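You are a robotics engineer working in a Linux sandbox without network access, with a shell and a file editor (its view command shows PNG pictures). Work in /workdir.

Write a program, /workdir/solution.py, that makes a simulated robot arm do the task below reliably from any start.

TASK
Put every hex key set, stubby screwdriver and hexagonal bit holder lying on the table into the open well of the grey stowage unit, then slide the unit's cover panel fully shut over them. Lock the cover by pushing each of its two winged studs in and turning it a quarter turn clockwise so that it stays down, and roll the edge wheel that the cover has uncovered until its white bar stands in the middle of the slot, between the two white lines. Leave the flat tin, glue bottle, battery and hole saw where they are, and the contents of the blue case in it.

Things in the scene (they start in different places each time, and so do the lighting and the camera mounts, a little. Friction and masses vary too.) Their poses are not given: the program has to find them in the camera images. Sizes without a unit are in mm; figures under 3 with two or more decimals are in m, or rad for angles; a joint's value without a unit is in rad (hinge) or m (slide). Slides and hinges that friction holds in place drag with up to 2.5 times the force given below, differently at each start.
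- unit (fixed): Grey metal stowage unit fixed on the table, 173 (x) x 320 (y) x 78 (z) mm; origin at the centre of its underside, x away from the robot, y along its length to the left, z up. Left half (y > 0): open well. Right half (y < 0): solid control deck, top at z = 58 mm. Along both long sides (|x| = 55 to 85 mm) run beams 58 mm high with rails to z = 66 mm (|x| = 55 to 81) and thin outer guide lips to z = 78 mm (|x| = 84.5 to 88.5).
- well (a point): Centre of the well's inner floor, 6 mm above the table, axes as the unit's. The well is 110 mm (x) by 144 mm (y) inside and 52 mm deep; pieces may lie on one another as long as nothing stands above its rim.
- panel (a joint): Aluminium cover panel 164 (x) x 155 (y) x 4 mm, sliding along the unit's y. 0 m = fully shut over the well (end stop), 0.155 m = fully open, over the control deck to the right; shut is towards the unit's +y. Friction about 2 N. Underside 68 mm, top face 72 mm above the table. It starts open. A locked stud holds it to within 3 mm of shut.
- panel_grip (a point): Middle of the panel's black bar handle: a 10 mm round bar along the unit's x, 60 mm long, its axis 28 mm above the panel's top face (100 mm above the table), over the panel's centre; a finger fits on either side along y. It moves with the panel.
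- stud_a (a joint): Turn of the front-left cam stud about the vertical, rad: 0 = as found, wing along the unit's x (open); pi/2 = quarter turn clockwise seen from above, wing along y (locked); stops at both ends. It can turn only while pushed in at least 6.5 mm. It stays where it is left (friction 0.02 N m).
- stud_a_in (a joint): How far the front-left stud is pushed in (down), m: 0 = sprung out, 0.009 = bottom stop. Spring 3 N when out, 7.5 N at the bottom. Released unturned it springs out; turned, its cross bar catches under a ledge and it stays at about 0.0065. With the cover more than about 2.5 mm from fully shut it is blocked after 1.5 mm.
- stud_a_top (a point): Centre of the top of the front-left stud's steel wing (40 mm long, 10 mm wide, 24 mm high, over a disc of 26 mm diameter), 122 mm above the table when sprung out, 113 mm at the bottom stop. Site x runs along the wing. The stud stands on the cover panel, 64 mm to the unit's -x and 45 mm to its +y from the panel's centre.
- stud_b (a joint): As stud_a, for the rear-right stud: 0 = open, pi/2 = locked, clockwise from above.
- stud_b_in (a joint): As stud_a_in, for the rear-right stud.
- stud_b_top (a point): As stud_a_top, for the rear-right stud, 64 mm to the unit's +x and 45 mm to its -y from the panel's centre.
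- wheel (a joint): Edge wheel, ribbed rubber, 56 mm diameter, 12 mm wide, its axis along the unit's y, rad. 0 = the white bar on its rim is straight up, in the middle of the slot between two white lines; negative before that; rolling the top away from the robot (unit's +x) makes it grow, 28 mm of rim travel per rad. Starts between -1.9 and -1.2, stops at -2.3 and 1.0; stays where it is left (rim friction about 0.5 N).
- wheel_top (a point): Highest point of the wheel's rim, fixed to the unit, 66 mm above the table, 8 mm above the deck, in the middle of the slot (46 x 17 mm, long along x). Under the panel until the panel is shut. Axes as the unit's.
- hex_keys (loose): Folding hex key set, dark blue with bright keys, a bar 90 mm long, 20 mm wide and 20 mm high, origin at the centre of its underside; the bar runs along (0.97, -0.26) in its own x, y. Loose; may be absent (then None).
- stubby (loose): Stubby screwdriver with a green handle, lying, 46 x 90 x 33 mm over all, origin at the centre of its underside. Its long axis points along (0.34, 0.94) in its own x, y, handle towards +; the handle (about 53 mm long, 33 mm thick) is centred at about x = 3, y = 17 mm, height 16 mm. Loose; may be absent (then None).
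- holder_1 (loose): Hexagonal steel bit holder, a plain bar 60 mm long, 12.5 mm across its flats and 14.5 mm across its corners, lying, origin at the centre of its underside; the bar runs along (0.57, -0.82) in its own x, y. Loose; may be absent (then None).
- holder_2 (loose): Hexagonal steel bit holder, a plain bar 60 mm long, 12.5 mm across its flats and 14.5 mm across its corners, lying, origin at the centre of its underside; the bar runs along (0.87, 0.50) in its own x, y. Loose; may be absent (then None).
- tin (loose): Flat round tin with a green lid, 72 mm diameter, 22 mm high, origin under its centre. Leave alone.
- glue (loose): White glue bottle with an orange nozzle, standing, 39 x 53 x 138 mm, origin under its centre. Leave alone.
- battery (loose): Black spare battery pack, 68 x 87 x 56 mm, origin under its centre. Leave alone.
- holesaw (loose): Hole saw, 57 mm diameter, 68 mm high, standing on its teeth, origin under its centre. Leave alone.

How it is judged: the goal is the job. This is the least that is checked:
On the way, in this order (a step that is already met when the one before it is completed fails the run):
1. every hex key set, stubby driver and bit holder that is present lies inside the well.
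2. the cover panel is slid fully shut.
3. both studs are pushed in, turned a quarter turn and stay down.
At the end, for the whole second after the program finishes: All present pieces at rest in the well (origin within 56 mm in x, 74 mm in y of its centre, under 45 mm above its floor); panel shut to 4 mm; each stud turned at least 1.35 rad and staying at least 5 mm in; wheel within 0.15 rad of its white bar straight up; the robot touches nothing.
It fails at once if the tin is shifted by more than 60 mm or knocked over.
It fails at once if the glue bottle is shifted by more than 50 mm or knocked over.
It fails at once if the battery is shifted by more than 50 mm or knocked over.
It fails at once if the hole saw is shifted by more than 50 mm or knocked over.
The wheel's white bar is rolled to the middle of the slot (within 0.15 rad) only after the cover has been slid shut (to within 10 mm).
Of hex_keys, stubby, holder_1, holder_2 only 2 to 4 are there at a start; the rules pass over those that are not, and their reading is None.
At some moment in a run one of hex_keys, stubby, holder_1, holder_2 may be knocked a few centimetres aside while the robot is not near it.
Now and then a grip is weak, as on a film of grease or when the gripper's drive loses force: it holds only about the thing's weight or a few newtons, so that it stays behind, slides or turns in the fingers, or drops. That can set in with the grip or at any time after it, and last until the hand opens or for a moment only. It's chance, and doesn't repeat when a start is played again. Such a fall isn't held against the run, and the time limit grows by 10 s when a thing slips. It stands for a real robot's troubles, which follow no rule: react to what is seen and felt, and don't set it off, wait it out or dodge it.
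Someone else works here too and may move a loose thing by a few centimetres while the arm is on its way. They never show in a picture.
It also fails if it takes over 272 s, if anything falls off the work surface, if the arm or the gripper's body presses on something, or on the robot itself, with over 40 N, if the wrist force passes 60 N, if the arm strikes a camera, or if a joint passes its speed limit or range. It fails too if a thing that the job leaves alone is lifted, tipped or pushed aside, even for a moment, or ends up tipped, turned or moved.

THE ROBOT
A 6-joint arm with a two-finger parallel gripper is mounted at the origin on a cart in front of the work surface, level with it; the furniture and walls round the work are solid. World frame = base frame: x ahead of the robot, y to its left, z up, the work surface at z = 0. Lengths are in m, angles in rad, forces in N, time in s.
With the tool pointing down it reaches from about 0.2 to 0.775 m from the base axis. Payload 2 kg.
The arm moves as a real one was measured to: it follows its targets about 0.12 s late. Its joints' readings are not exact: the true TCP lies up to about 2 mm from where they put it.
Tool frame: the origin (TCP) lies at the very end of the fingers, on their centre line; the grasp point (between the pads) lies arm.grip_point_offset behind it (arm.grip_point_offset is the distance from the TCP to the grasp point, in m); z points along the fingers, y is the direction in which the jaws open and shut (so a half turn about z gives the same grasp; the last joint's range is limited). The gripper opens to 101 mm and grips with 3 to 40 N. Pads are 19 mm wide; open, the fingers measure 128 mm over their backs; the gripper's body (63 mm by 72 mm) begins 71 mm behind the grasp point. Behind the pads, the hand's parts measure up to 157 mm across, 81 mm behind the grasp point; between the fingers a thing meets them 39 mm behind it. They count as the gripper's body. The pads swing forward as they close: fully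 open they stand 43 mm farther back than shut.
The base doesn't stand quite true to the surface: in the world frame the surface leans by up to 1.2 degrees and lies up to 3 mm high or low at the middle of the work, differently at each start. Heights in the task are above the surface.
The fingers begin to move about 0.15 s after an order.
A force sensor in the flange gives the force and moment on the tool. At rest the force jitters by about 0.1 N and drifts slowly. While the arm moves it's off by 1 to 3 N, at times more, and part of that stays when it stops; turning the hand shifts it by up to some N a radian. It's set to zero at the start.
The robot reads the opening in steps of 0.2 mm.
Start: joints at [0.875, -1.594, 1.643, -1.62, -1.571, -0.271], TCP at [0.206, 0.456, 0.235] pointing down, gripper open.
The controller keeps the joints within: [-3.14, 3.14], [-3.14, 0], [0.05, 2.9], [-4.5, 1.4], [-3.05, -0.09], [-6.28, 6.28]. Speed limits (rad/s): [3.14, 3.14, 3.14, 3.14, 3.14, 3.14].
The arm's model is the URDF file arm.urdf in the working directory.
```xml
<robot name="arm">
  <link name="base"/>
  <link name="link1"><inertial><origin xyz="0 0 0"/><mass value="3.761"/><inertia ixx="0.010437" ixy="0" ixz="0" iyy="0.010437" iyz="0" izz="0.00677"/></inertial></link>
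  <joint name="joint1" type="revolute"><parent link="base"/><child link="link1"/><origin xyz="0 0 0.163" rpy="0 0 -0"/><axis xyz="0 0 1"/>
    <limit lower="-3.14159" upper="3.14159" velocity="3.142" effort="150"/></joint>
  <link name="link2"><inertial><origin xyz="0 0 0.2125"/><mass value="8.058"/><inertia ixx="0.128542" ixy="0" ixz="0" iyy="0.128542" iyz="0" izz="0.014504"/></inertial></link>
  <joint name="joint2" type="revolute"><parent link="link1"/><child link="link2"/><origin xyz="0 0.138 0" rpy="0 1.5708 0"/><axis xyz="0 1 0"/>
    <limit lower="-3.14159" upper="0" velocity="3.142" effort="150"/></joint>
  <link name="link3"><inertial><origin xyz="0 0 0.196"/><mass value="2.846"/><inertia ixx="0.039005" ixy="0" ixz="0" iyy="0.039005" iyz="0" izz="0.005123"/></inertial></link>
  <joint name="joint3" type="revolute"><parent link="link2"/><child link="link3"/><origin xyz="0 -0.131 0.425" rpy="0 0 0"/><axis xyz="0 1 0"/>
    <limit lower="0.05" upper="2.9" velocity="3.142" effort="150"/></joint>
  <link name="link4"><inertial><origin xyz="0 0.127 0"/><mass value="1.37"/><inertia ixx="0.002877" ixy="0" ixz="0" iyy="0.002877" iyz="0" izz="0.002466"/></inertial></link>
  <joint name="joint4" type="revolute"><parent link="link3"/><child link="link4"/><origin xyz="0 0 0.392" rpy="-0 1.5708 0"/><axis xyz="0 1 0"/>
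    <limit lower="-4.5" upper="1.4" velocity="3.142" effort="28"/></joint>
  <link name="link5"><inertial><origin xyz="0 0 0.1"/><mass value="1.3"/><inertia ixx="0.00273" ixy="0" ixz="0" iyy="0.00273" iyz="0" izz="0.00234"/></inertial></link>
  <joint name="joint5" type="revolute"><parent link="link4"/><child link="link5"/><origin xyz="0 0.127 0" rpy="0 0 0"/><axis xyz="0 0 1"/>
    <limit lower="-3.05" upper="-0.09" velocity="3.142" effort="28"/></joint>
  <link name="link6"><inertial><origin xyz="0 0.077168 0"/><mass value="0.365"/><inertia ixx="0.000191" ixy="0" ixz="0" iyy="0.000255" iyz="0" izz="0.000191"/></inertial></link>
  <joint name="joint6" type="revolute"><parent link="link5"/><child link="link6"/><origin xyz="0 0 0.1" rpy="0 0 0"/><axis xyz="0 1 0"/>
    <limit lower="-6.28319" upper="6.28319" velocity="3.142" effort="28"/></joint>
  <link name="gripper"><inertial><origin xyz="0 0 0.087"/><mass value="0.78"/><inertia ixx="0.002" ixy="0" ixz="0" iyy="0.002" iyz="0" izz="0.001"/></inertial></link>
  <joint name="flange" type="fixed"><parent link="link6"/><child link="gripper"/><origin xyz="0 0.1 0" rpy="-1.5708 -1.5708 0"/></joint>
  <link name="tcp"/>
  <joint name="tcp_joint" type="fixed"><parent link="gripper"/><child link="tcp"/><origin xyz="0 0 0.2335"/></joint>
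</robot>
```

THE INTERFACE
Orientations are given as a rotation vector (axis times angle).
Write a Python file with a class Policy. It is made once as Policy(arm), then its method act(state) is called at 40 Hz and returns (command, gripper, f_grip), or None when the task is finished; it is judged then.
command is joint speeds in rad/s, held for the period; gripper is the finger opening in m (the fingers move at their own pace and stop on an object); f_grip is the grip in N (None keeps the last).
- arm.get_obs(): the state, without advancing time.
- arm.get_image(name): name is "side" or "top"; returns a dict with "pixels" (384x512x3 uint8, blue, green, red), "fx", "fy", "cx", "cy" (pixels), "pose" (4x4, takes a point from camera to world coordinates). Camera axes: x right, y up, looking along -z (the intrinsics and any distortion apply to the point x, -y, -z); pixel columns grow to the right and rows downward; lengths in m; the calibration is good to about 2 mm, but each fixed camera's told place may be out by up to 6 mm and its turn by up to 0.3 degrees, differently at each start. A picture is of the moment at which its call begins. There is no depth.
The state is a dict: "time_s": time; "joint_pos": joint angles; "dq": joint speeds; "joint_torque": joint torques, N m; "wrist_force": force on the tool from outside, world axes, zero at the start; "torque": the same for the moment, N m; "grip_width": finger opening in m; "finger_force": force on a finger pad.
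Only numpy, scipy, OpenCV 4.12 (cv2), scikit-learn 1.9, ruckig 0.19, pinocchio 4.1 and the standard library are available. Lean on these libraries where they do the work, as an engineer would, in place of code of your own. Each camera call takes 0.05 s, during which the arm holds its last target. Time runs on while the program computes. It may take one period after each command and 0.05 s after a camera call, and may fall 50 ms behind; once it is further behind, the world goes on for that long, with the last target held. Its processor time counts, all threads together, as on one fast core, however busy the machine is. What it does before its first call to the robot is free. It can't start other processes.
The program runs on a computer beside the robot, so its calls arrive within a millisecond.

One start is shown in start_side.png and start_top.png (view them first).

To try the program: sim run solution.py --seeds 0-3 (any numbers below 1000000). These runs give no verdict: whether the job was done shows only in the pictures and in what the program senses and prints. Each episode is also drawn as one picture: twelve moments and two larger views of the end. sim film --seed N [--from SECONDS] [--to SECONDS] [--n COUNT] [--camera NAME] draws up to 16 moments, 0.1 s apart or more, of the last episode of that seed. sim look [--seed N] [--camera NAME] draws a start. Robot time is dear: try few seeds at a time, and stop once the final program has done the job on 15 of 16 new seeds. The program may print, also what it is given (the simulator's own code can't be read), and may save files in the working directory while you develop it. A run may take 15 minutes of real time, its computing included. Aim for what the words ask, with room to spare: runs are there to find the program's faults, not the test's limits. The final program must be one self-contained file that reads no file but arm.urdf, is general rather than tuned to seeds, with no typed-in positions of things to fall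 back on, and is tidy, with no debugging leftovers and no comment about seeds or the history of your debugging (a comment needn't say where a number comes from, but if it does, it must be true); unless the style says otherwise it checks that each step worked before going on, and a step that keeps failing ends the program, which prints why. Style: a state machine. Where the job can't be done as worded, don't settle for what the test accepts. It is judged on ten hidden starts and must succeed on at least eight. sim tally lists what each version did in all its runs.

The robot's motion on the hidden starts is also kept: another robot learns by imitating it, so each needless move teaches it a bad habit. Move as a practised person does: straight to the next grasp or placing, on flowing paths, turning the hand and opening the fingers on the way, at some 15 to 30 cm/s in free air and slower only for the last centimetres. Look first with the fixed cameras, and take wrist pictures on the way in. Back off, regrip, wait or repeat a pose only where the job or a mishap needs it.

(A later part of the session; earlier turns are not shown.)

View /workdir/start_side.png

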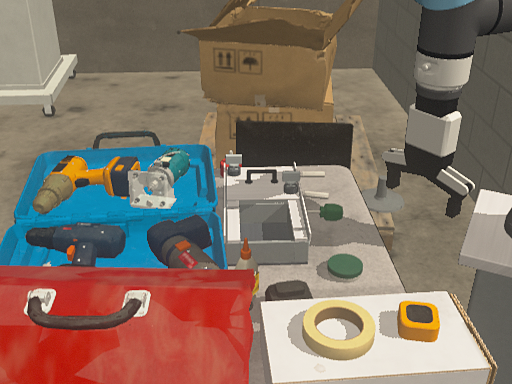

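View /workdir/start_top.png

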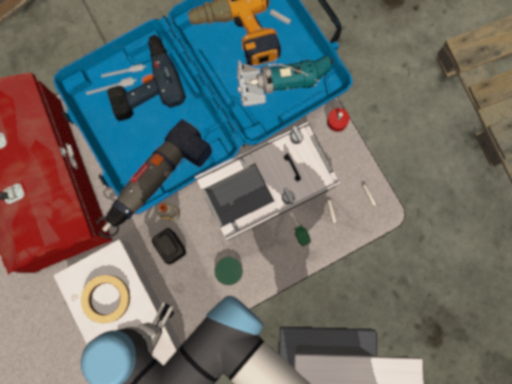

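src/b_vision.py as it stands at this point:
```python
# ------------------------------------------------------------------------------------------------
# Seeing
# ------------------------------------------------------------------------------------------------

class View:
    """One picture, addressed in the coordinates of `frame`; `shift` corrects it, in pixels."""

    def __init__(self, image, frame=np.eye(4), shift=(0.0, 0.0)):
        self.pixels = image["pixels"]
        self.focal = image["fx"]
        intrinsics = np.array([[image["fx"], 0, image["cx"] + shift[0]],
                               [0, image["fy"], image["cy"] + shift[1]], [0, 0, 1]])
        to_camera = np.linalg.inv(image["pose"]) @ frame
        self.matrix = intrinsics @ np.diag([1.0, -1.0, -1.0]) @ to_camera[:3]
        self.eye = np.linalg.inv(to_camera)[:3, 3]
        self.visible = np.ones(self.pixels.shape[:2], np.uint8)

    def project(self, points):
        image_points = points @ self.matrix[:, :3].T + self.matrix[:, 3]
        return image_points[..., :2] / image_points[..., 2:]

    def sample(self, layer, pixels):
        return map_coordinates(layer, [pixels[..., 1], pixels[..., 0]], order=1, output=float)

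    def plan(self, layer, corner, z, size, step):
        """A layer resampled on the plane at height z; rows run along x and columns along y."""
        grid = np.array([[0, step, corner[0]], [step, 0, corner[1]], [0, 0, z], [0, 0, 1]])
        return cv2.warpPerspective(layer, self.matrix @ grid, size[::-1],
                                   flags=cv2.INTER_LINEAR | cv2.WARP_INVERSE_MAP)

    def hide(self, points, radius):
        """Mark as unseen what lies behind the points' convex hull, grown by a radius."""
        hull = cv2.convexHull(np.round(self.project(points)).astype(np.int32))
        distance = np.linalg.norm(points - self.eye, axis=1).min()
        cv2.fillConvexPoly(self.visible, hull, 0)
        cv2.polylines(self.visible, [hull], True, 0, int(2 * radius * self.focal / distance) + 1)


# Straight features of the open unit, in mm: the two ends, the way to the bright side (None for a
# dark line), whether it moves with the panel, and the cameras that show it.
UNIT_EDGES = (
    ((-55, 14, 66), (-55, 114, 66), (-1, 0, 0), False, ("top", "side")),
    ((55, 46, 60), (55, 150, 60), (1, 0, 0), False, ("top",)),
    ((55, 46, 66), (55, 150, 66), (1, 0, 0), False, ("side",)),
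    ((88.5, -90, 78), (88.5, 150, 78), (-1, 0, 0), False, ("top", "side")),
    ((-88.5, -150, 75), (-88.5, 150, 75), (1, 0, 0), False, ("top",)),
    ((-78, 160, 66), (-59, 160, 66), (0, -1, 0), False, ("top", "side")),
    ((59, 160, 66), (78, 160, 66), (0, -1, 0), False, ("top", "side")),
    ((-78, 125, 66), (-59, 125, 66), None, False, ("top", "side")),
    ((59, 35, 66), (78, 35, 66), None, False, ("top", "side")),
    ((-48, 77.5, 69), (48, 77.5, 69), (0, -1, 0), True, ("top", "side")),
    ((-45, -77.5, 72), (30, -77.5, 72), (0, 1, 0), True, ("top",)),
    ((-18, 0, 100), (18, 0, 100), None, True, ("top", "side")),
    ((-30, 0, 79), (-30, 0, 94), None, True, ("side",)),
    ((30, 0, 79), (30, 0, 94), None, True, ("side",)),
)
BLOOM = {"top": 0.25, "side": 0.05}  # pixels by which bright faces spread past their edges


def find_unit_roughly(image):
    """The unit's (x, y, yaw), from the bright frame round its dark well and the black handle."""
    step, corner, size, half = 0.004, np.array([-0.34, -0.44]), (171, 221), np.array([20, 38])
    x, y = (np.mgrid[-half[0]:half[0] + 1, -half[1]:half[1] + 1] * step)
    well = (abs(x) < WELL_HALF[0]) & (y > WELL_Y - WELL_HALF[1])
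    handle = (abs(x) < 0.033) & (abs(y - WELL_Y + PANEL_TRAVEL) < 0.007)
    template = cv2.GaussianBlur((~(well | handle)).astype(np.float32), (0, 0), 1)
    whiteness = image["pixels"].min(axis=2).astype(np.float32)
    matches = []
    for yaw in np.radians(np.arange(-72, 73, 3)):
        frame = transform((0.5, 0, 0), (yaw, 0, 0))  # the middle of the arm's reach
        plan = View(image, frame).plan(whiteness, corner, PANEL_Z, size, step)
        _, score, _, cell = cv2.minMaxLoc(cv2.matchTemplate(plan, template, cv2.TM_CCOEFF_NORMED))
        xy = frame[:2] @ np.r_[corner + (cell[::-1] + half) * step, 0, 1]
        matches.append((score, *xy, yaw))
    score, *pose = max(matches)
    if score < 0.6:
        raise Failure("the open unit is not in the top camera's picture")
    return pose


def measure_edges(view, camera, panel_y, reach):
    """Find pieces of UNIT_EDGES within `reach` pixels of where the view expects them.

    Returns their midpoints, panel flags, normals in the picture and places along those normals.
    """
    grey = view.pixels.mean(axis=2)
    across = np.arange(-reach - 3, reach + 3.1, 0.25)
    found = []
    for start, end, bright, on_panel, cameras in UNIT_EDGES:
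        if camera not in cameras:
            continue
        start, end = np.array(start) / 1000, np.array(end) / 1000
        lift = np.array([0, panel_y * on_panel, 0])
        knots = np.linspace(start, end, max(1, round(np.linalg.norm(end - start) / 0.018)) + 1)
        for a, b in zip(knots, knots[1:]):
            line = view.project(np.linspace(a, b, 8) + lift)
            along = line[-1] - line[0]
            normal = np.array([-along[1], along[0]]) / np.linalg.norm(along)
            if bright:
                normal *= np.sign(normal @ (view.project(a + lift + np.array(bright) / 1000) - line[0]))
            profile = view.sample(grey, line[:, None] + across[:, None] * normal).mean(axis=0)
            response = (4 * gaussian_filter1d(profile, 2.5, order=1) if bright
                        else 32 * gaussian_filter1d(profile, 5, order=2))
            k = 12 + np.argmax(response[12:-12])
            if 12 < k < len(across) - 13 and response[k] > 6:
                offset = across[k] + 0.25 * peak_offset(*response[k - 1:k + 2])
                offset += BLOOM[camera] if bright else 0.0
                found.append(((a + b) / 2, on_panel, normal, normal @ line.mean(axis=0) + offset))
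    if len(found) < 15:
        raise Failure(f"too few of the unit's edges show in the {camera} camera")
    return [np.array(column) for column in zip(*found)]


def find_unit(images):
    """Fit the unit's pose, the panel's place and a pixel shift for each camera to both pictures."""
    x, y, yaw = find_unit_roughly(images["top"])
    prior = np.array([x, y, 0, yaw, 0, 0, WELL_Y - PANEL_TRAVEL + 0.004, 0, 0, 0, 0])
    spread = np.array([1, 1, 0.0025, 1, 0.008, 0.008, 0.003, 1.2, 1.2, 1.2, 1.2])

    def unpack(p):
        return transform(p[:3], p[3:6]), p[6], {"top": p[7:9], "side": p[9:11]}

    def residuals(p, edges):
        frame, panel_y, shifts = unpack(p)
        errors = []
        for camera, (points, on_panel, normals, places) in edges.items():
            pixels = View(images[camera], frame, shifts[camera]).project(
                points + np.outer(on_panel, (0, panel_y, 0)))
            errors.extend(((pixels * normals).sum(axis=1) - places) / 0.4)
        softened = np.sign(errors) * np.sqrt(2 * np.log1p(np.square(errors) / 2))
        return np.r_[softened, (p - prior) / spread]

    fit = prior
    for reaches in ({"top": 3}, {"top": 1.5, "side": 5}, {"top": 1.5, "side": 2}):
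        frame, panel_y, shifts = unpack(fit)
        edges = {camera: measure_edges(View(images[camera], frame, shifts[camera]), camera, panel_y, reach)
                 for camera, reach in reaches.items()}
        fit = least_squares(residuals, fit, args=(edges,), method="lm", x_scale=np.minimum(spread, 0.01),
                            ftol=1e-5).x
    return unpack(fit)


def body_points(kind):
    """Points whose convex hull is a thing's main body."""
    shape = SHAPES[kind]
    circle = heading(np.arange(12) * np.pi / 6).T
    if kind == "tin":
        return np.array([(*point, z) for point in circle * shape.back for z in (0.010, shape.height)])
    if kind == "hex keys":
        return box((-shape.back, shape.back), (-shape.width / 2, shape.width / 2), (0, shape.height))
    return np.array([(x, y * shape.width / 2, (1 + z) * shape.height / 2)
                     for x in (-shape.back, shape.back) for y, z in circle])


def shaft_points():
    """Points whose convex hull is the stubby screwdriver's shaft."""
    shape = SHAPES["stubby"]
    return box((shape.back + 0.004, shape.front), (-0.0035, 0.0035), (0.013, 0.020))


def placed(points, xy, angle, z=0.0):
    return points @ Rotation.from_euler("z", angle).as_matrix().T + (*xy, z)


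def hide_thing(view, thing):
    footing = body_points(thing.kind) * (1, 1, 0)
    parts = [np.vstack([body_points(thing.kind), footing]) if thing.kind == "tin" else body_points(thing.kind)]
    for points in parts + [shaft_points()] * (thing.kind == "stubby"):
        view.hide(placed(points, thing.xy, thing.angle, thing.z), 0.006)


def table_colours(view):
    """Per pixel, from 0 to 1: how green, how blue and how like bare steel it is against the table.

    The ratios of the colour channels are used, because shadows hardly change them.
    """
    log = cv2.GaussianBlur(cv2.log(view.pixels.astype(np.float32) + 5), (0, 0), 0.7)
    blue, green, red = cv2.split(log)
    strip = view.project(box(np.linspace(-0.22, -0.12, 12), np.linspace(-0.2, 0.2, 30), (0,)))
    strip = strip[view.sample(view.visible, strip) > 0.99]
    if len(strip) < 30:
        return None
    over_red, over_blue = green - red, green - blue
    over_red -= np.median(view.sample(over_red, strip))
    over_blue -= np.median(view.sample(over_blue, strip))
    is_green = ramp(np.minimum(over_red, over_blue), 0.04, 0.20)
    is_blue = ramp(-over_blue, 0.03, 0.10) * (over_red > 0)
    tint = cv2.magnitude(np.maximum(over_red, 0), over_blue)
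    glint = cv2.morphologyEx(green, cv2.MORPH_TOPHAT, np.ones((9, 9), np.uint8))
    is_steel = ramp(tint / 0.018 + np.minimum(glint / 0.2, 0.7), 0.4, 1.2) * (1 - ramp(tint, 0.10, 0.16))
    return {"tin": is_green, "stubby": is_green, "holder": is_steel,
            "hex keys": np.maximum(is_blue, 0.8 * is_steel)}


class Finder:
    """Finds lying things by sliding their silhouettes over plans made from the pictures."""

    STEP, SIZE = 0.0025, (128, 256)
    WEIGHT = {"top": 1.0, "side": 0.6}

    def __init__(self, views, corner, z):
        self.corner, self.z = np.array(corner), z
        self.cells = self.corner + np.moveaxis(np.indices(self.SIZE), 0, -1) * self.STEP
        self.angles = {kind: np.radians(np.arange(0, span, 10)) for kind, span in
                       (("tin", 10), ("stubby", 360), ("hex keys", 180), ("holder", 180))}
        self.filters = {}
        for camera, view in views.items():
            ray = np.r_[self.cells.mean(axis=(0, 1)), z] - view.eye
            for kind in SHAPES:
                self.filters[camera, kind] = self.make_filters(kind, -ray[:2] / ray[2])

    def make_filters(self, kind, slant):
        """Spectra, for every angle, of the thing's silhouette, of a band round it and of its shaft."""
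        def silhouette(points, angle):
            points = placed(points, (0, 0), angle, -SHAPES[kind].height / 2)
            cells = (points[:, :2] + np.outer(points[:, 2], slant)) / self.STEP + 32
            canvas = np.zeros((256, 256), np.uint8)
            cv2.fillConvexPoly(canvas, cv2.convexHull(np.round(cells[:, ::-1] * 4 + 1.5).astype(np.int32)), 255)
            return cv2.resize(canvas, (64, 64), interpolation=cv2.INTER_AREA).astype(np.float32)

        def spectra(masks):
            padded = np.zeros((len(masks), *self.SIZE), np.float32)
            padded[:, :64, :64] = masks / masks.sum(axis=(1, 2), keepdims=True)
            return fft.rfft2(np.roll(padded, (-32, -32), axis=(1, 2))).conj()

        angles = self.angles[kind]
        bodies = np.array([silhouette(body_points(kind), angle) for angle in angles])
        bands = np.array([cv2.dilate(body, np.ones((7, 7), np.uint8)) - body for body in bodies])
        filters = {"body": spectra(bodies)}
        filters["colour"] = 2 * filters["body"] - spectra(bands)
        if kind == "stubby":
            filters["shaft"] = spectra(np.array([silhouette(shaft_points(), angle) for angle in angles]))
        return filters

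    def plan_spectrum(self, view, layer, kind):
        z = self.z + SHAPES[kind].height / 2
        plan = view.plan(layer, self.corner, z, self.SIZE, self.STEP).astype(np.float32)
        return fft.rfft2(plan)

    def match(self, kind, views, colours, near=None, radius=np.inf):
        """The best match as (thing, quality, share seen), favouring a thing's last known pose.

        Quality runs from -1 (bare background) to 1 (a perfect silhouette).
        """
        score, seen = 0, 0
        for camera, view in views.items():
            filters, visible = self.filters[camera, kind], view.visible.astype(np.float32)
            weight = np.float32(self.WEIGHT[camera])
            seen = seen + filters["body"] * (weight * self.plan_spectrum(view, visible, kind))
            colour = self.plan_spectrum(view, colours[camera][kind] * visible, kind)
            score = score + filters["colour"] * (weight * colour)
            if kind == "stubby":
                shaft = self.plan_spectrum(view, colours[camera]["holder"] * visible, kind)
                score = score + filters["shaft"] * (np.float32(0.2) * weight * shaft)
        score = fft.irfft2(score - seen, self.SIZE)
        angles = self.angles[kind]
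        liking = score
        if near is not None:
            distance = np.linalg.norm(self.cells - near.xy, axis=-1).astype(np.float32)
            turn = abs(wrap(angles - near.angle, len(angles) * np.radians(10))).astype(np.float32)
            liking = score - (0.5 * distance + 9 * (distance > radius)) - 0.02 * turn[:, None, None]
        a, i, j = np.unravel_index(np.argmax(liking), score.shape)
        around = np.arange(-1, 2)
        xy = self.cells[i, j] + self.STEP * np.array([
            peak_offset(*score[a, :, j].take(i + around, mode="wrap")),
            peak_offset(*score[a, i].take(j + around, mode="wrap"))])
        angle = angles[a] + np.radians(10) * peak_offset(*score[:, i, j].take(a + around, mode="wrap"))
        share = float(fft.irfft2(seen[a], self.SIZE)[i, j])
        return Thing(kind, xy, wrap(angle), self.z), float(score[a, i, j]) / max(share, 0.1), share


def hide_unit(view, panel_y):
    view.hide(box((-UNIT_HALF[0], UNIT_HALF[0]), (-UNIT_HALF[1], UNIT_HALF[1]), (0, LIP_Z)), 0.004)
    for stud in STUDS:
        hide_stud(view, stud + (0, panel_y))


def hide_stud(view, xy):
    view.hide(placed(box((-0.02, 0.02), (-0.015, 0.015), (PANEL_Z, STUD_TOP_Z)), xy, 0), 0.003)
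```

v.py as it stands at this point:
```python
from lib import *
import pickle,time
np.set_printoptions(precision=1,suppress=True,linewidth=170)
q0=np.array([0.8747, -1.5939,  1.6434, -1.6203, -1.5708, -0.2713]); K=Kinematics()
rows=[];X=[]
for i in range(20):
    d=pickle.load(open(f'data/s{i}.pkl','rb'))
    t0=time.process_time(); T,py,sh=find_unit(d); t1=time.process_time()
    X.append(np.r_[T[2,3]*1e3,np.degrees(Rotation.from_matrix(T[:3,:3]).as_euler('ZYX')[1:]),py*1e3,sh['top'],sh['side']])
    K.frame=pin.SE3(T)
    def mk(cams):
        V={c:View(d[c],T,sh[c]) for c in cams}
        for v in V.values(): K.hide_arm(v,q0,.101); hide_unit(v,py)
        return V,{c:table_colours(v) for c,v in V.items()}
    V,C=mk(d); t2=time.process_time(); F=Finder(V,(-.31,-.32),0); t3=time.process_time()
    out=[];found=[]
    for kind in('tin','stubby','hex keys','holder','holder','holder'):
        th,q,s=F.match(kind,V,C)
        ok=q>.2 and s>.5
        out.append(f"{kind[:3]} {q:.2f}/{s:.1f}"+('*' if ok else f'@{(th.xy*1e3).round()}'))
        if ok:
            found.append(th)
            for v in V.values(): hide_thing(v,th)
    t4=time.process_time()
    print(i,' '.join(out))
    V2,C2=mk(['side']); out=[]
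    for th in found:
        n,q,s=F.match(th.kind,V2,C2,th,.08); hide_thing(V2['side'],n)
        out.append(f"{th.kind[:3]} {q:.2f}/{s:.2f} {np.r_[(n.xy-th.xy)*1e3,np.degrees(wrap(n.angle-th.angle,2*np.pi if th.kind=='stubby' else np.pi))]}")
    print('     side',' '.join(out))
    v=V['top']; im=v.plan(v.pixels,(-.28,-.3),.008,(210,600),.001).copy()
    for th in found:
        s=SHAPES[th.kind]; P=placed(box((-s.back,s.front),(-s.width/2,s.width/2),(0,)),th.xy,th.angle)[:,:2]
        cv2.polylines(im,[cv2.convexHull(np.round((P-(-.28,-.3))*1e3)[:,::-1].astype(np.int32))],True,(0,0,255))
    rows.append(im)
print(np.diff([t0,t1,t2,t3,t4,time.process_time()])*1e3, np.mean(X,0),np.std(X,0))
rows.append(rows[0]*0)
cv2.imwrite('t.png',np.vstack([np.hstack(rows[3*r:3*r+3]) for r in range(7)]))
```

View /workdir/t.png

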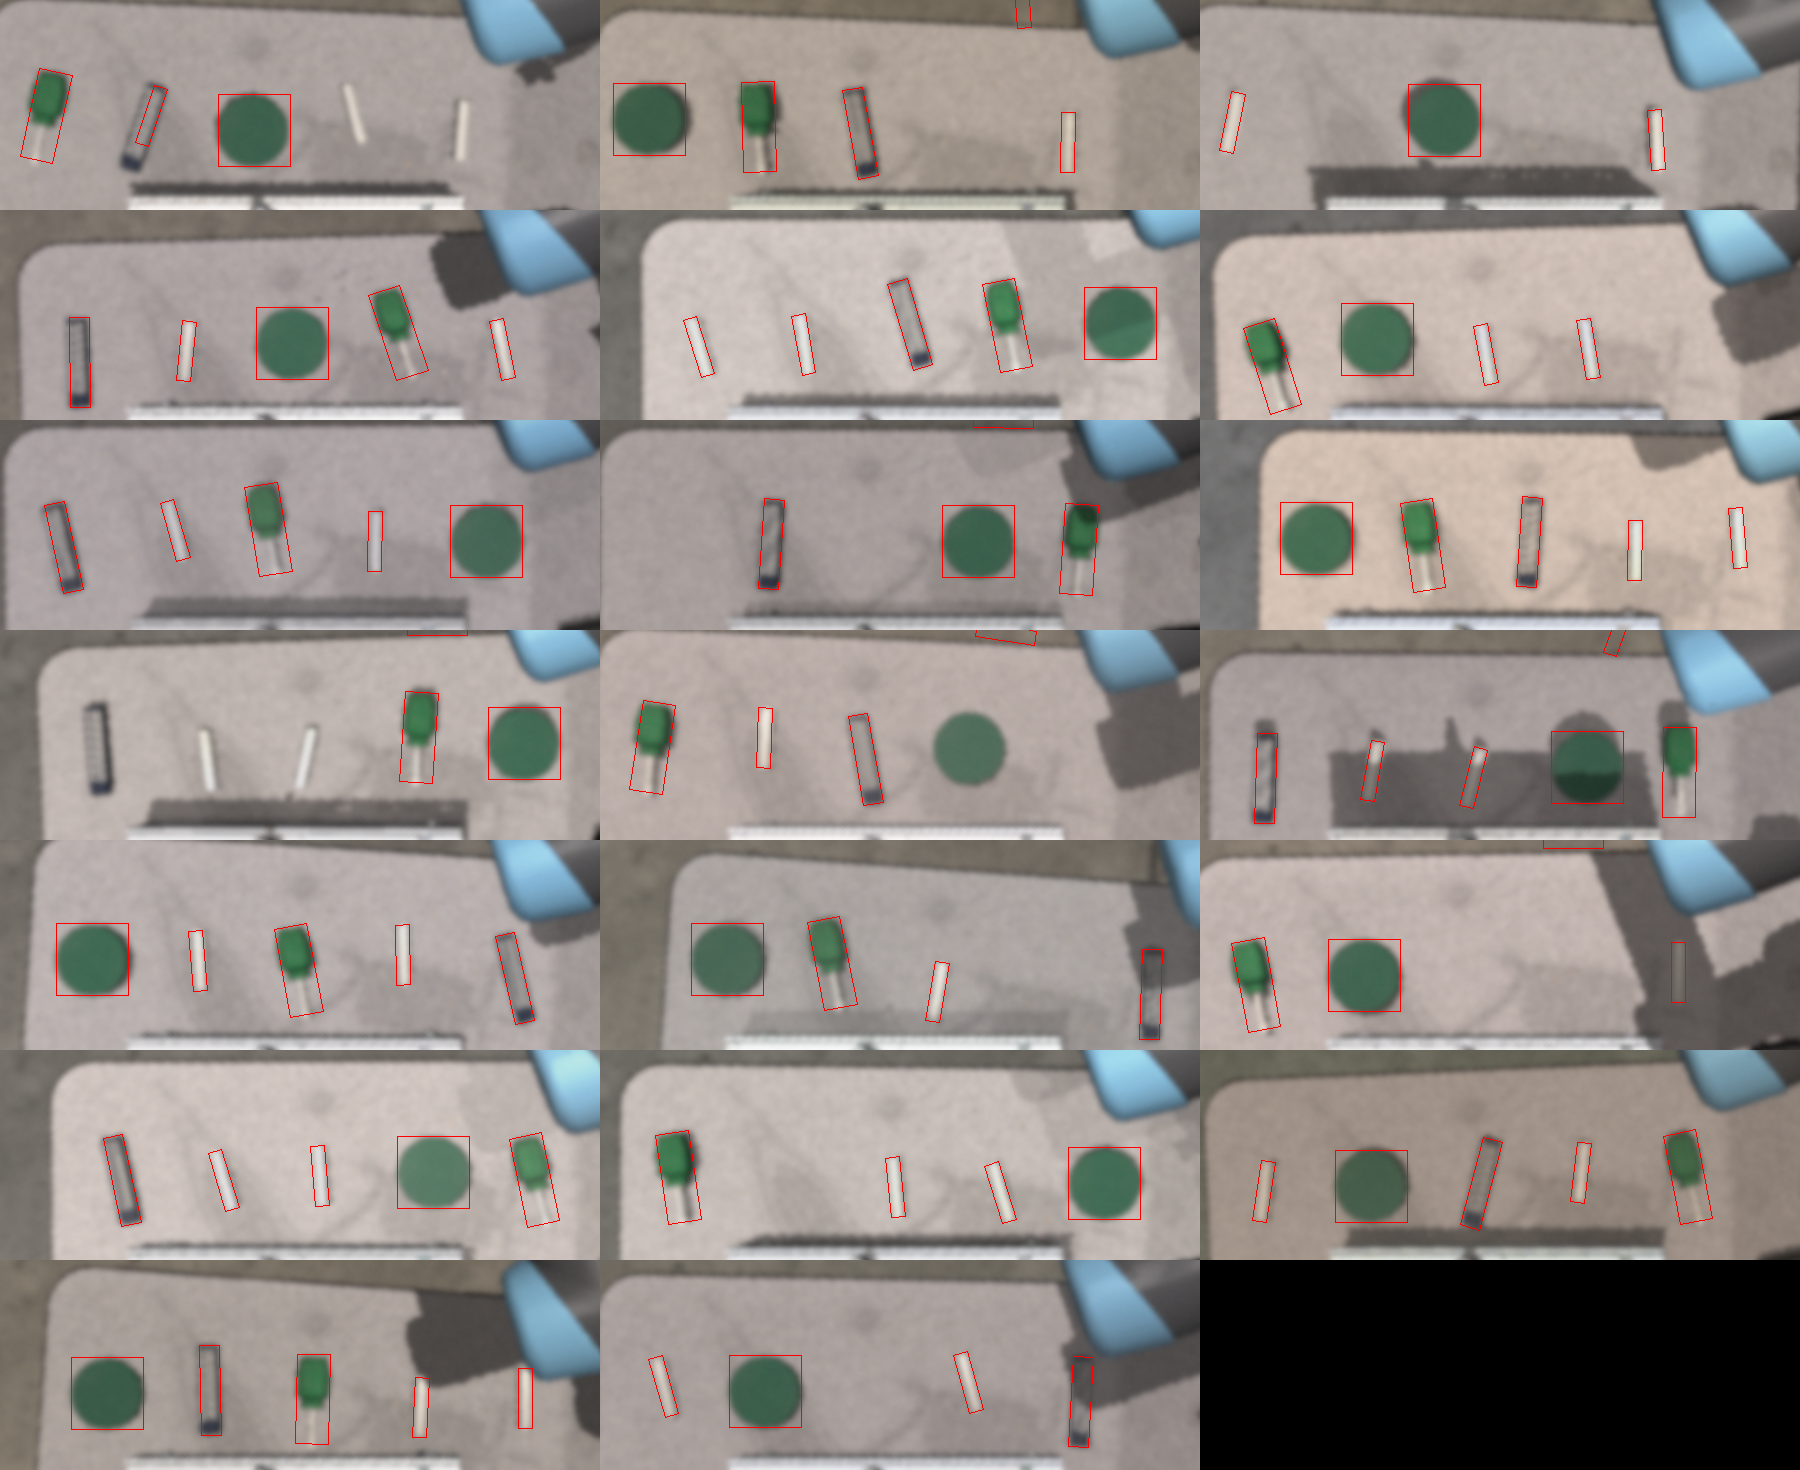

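```bash
cd /workdir; python3 - <<'E'
s=open('src/b_vision.py').read()
old=s[s.index('def measure_edges'):s.index('def find_unit(images)')]
new='''def edge_profiles(view, camera, panel_y):
    """Cut UNIT_EDGES into pieces and measure how much each looks like itself when moved ACROSS.

    Returns their midpoints, panel flags, normals in the picture, places along those and responses.
    """
    grey = view.pixels.mean(axis=2)
    pieces = []
    for start, end, bright, on_panel, cameras in UNIT_EDGES:
        if camera not in cameras:
            continue
        start, end = np.array(start) / 1000, np.array(end) / 1000
        lift = np.array([0, panel_y * on_panel, 0])
        knots = np.linspace(start, end, max(1, round(np.linalg.norm(end - start) / 0.018)) + 1)
        for a, b in zip(knots, knots[1:]):
            line = view.project(np.linspace(a, b, 8) + lift)
            along = line[-1] - line[0]
            normal = np.array([-along[1], along[0]]) / np.linalg.norm(along)
            if bright:
                normal *= np.sign(normal @ (view.project(a + lift + np.array(bright) / 1000) - line[0]))
            profile = view.sample(grey, line[:, None] + ACROSS[:, None] * normal).mean(axis=0)
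            response = (4 * gaussian_filter1d(profile, 2.5, order=1) if bright
                        else 32 * gaussian_filter1d(profile, 5, order=2))
            place = normal @ line.mean(axis=0) + (BLOOM[camera] if bright else 0.0)
            pieces.append(((a + b) / 2, on_panel, normal, place, response))
    return [np.array(column) for column in zip(*pieces)]


def measure_edges(view, camera, panel_y, reach):
    """Find the one shift, within `reach` pixels, that suits all edges, then each edge near it.

    Returns the found pieces' midpoints, panel flags, normals and measured places.
    """
    points, on_panel, normals, places, responses = edge_profiles(view, camera, panel_y)
    shifts = np.mgrid[-reach:reach + 0.1:0.5, -reach:reach + 0.1:0.5].reshape(2, -1)
    cells = np.round((normals @ shifts - ACROSS[0]) / 0.25).astype(int)
    agreement = np.take_along_axis(np.clip(responses, -20, 40), cells, axis=1).sum(axis=0)
    good = np.zeros(len(points), bool)
    for n, (response, cell) in enumerate(zip(responses, cells[:, agreement.argmax()])):
        k = cell - 7 + np.argmax(response[cell - 7:cell + 8])
        good[n] = abs(k - cell) < 7 and response[k] > 6
        places[n] += ACROSS[k] + 0.25 * peak_offset(*response[k - 1:k + 2])
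    if good.sum() < 15:
        raise Failure(f"too few of the unit's edges show in the {camera} camera")
    return points[good], on_panel[good], normals[good], places[good]


'''
s=s.replace(old,new)
s=s.replace('''BLOOM = {''','''ACROSS = np.arange(-16, 16.1, 0.25)  # pixels sampled across an edge
BLOOM = {''')
s=s.replace('({"top": 3}, {"top": 1.5, "side": 5}, {"top": 1.5, "side": 2})','({"top": 3}, {"top": 1, "side": 9}, {"top": 1, "side": 1})')
s=s.replace('''    return np.array([(x, y * shape.width / 2, (1 + z) * shape.height / 2)
                     for x in (-shape.back, shape.back) for y, z in circle])
''','''    sections = ((-shape.back, 1.0), (shape.back, 1.0))
    if kind == "stubby":
        sections = ((-shape.back, 0.75), (-0.018, 1.0), (0.012, 1.0), (shape.back, 0.62))
    return np.array([(x, y * girth * shape.width / 2, (1 + z * girth) * shape.height / 2)
                     for x, girth in sections for y, z in circle])
''')
s=s.replace('''def table_colours(view):''','''def find_table(view):
    """Corners of the table's part in front of the unit, from its near edge and its right end."""
    step, corner = 0.002, np.array([-0.36, -0.42])
    log = cv2.log(view.pixels[..., 2].astype(np.float32) + 5)
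    plan = cv2.GaussianBlur(view.plan(log, corner, 0, (200, 340), step), (0, 0), 1.5)

    def edge(axis, places, span):
        """(place, slope) of the line along which the plan brightens most steadily."""
        rise = np.clip(np.gradient(plan, axis=axis), -0.03, 0.03)
        place, slope, along = np.meshgrid(places, np.arange(-0.16, 0.161, 0.01), span, indexing="ij")
        points = np.array([place + slope * along, along])[::1 - 2 * axis]
        score = map_coordinates(rise, (points - corner[:, None, None, None]) / step, order=1).mean(axis=2)
        best = np.unravel_index(score.argmax(), score.shape)
        return place[best][0], slope[best][0]

    near_x, near_slope = edge(0, np.arange(-0.33, -0.19, step), np.linspace(-0.2, 0.12, 30))
    end_y, end_slope = edge(1, np.arange(-0.39, -0.20, step), np.linspace(-0.2, -0.02, 20))
    left, back = 0.245, -0.04
    right = end_y + end_slope * near_x
    return np.array([(near_x + near_slope * left, left), (near_x + near_slope * right, right),
                     (back, end_y + end_slope * back), (back, left)])


def table_colours(view):''')
s=s.replace('''    is_green = ramp(np.minimum(over_red, over_blue), 0.04, 0.20)
''','''    lit = ramp(green, 3.3, 3.8)  # black has no reliable colour
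    is_green = ramp(over_red, 0.08, 0.30) * ramp(over_blue, 0.0, 0.06)
''')
s=s.replace('''0.4, 1.2) * (1 - ramp(tint, 0.10, 0.16))
    return {"tin": is_green, "stubby": is_green, "holder": is_steel,
            "hex keys": np.maximum(is_blue, 0.8 * is_steel)}''','''0.4, 1.2) * lit
    return {"tin": is_green, "stubby": is_green, "holder": is_steel * (1 - ramp(tint, 0.10, 0.16)),
            "hex keys": np.maximum(is_blue, 0.85 * is_steel) * (1 - is_green)}''')
s=s.replace('''    def __init__(self, views, corner, z):
        self.corner, self.z = np.array(corner), z
        self.cells = self.corner + np.moveaxis(np.indices(self.SIZE), 0, -1) * self.STEP
''','''    def __init__(self, views, outline, z):
        """Search the plane at height z within an outline."""
        self.z = z
        self.corner = (outline.min(axis=0) + outline.max(axis=0) - np.array(self.SIZE) * self.STEP) / 2
        self.cells = self.corner + np.moveaxis(np.indices(self.SIZE), 0, -1) * self.STEP
        self.area = np.vstack([np.c_[outline, np.full(len(outline), z + up)] for up in (0, 0.025)])
        inside = np.zeros(self.SIZE, np.uint8)
        cv2.fillConvexPoly(inside, np.round((outline - self.corner) / self.STEP)[:, ::-1].astype(np.int32), 1)
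        self.outside = (1 - cv2.erode(inside, np.ones((9, 9), np.uint8))).astype(np.float32)
''')
s=s.replace('''        liking = score
''','''        liking = score - 9 * self.outside
''').replace("liking = score - (0.5 * distance + 9 * (distance > radius)) - 0.02 * turn[:, None, None]","liking -= 0.5 * distance + 9 * (distance > radius) + 0.02 * turn[:, None, None]")
s=s.replace('''    def hide(self, points, radius):''','''    def confine(self, points):
        """Mark as unseen all that is not behind the points' convex hull."""
        inside = np.zeros_like(self.visible)
        cv2.fillConvexPoly(inside, cv2.convexHull(np.round(self.project(points)).astype(np.int32)), 1)
        self.visible &= inside

    def hide(self, points, radius):''')
s=s.replace("np.float32(0.2) * weight * shaft","np.float32(0.3) * weight * shaft")
open('src/b_vision.py','w').write(s)
v=open('v.py').read()
v=v.replace("""        for v in V.values(): K.hide""","""        for v in V.values(): v.confine(F.area); K.hide""")
v=v.replace("""    def mk(cams):""","""    tb=find_table(View(d['top'],T,sh['top'])); F=Finder({c:View(d[c],T,sh[c]) for c in d},tb,0)
    def mk(cams):""").replace("F=Finder(V,(-.31,-.32),0); ","")
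v=v.replace("    rows.append(im)","    cv2.polylines(im,[np.round((tb-(-.28,-.3))*1e3)[:,::-1].astype(np.int32)],True,(255,0,0))\n    rows.append(im)")
open('v.py','w').write(v)
E
cat src/a_head.py src/b_vision.py src/c_arm.py > lib.py; OMP_NUM_THREADS=1 python3 v.py
```

View /workdir/t.png

```text
0 tin 0.82/1.6* stu 0.88/1.6* hex 0.51/1.5* hol 0.58/1.6* hol 0.53/1.6* hol 0.30/0.5@[-252.  236.]
     side tin 0.86/0.58 [-0.  -1.3  0. ] stu 0.83/0.60 [-0.3 -6.8  0.2] hex 0.59/0.52 [ 0.3  1.9 -1.8] hol 0.68/0.60 [-1.1 -3.3  0.2] hol 0.62/0.60 [-1.9 -3.1 -0.9]
1 tin 0.81/1.6* stu 0.84/1.6* hex 0.46/1.5* hol 0.55/1.6* hol 0.04/0.3@[-153. -290.] hol 0.04/0.3@[-153. -290.]
     side tin 0.81/0.58 [-1.4 -3.8  0. ] stu 0.76/0.60 [-0.5 -3.8 -4.4] hex 0.58/0.46 [-1.3 -0.2 -0. ] hol 0.56/0.60 [-1.7 -2.9  0.6]
2 tin 0.84/1.6* stu 2.98/0.0@[-69. 150.] hex 0.00/-0.0@[-59. -73.] hol 0.62/1.6* hol 0.55/1.6* hol 0.18/0.5@[-244.  235.]
     side tin 0.85/0.60 [ 0.2 -1.2  0. ] hol 0.58/0.60 [-1.6 -5.9  2.3] hol 0.62/0.60 [-0.6 -2.2 -1.9]
3 tin 0.82/1.6* stu 0.87/1.6* hex 0.32/1.4* hol 0.60/1.6* hol 0.55/1.6* hol 0.15/0.5@[-256.  235.]
     side tin 0.84/0.60 [0.  0.4 0. ] stu 0.93/0.60 [ 0.1  3.1 -5. ] hex 0.51/0.38 [-1.6  5.5  0.4] hol 0.59/0.56 [-0.6 -0.7  0.9] hol 0.49/0.60 [-1.3  0.4 -0.2]
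4 tin 0.73/1.5* stu 0.87/1.6* hex 0.37/1.6* hol 0.68/1.6* hol 0.65/1.5* hol 0.17/1.3@[-267. -245.]
     side tin 0.65/0.60 [-1.  -4.3  0. ] stu 0.91/0.60 [-0.5 -4.3  0.6] hex 0.44/0.60 [ 1.2 -0.2 -1.7] hol 0.66/0.57 [-0.2 -2.9  1.1] hol 0.58/0.50 [-0.3 -3.4  4.7]
5 tin 0.81/1.6* stu 0.79/1.6* hex 0.21/0.4@[-267.  231.] hol 0.72/1.6* hol 0.71/1.5* hol 0.24/0.5*
     side tin 0.83/0.60 [1.1 1.4 0. ] stu 0.65/0.56 [  0.9  -0.2 -29.3] hol 0.67/0.59 [-1.6 -0.9  0. ] hol 0.65/0.49 [0.2 0.2 2.6] hol 0.24/0.50 [0. 0. 0.]
6 tin 0.79/1.6* stu 0.79/1.6* hex 0.27/1.5* hol 0.60/1.6* hol 0.55/1.6* hol 0.00/0.0@[-52.  58.]
     side tin 0.84/0.60 [-0.2 -2.8  0. ] stu 0.84/0.60 [-0.2  1.4 -5.8] hex 0.49/0.53 [-4.3  4.4  4.4] hol 0.64/0.60 [-0.2 -0.1  2. ] hol 0.67/0.60 [-1.5 -2.4  1.1]
7 tin 0.72/1.6* stu 0.75/1.6* hex 0.33/1.6* hol 0.24/0.1@[ -83. -150.] hol 0.24/0.1@[ -83. -150.] hol 0.24/0.1@[ -83. -150.]
     side tin 0.56/0.60 [-0.4 -1.1  0. ] stu 0.69/0.60 [ 0.2  0.  -4. ] hex 0.44/0.56 [ 0.4  4.8 -0.1]
8 tin 0.75/1.6* stu 0.90/1.6* hex 0.43/1.6* hol 0.59/1.6* hol 0.37/1.6* hol 0.02/1.3@[-262. -222.]
     side tin 0.78/0.60 [-0.7 -4.9  0. ] stu 0.84/0.60 [ -0.2  -1.7 -12. ] hex 0.62/0.55 [-1.  -0.8  0.6] hol 0.65/0.60 [-1.4 -3.1  1.8] hol 0.62/0.60 [-0.5 -0.5 -0.5]
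9 tin 0.70/1.5* stu 0.79/1.6* hex 0.39/1.6* hol 0.52/1.6* hol 0.51/1.6* hol 0.00/-0.0@[-157. -205.]
     side tin 0.61/0.60 [-0.9 -5.4  0. ] stu 0.91/0.60 [-0.7 -6.5 -2.1] hex 0.49/0.59 [-1.4 -1.7  3.6] hol 0.55/0.60 [-2.7 -5.7  1.3] hol 0.55/0.60 [-0.8 -5.4 -0. ]
10 tin 0.69/1.6* stu 0.83/1.6* hex 0.43/1.5* hol 0.61/1.6* hol 0.07/1.2@[-272. -291.] hol 0.07/1.2@[-272. -291.]
     side tin 0.65/0.60 [-1.6 -2.6  0. ] stu 0.78/0.60 [-0.4 -2.9 -1.8] hex 0.46/0.49 [-1.6  0.6 -0.4] hol 0.62/0.60 [-0.9 -1.8  5.1]
11 tin 0.68/1.6* stu 0.99/1.5* hex 0.41/1.3* hol 0.67/1.5* hol 0.60/1.4* hol 0.08/1.2@[-250. -280.]
     side tin 0.42/0.58 [-0.9 -2.1  0. ] stu 1.02/0.59 [ 0.2 -2.1 -1.5] hex 0.36/0.40 [-12.8   2.6   7. ] hol 0.63/0.53 [-1.9 -1.2  0.6] hol 0.49/0.53 [-8.3 -1.   6. ]
12 tin 0.75/1.6* stu 0.85/1.6* hex 0.33/1.5* hol 0.60/1.6* hol 0.56/1.6* hol 0.10/0.5@[-256.  237.]
     side tin 0.82/0.56 [-0.9 -6.2  0. ] stu 0.78/0.60 [-0.3 -1.9 -2. ] hex 0.39/0.60 [-0.4  5.8 -0.2] hol 0.65/0.60 [-1.2 -1.4 -0.7] hol 0.57/0.60 [ 0.3 -3.3  3.3]
13 tin 0.77/1.5* stu 0.86/1.6* hex 0.00/0.0@[ -58. -104.] hol 0.62/1.3* hol 0.11/0.7@[-234.  235.] hol 0.11/0.7@[-234.  235.]
     side tin 0.83/0.56 [-1.  -2.8  0. ] stu 0.80/0.60 [-0.4 -3.  -5.2] hol 0.57/0.31 [-1.2 -2.8 -2.7]
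14 tin 0.82/1.6* stu 0.81/1.6* hex 0.00/-0.0@[-58.  -2.] hol 0.56/1.6* hol 0.00/-0.0@[ -52. -117.] hol 0.00/-0.0@[ -52. -117.]
     side tin 0.86/0.56 [-0.9 -2.   0. ] stu 0.65/0.60 [ -2.6 -10.2 -31.2] hol 0.46/0.60 [ 0.5 -1.2  1.7]
15 tin 0.79/1.6* stu 0.90/1.5* hex 0.44/1.5* hol 0.68/1.6* hol 0.53/1.6* hol 0.00/-0.0@[-58.   7.]
     side tin 0.82/0.60 [ 0.1 -1.4  0. ] stu 0.97/0.60 [ 0.8 -2.9  1.1] hex 0.56/0.50 [-0.3  4.8  1.2] hol 0.67/0.60 [1.7 0.9 1.6] hol 0.50/0.60 [-0.8 -1.2  1.6]
16 tin 0.80/1.6* stu 0.82/1.6* hex 0.00/0.0@[-54. -18.] hol 0.66/1.6* hol 0.63/1.5* hol 0.00/0.0@[-56. -10.]
     side tin 0.82/0.60 [-0.2 -2.4  0. ] stu 0.66/0.60 [  0.8   5.1 -19.5] hol 0.67/0.59 [-0.4 -2.7 -0.3] hol 0.68/0.50 [-0.8 -2.4 -0.4]
17 tin 0.80/1.6* stu 0.81/1.6* hex 0.38/1.5* hol 0.62/1.5* hol 0.55/1.6* hol 0.65/0.5*
     side tin 0.85/0.59 [ 0.6 -0.4  0. ] stu 0.97/0.60 [ 0.5 -2.2 -0.3] hex 0.60/0.56 [-2.   2.6  0.1] hol 0.62/0.54 [ 0.7 -1.2 -0.9] hol 0.65/0.60 [-1.4 -1.9  1.7] hol -0.01/0.00 [ 5.7 -4.3 -2.9]
18 tin 0.79/1.5* stu 0.77/1.6* hex 0.43/1.5* hol 0.57/1.6* hol 0.51/1.2* hol 0.11/0.3@[-181.  235.]
     side tin 0.82/0.46 [-0.9 -1.7  0. ] stu 0.73/0.60 [ 0.5 -0.6 -3.7] hex 0.56/0.48 [-0.6  0.7 -1. ] hol 0.54/0.56 [ 0.3 -1.7  1.5] hol 0.51/0.60 [-0.2 -0.9 -4.1]
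19 tin 0.84/1.6* stu 3.50/0.0@[-69. 148.] hex 0.40/1.5* hol 0.62/1.6* hol 0.60/1.5* hol 0.06/0.8@[-170.  206.]
     side tin 0.86/0.56 [-0.3 -0.8  0. ] hex 0.42/0.60 [ 0.2  2.9 -5.3] hol 0.63/0.60 [ 0.7 -0.3  0.5] hol 0.61/0.50 [ 0.1 -0.4  2.5]
[358.8 237.9   0.  102.   66.7] [  1.9  -0.4  -0.1 -70.4  -0.1  -0.2  -0.8   0.5] [1.9 0.3 0.4 2.1 0.8 1.3 0.9 1.3]
```

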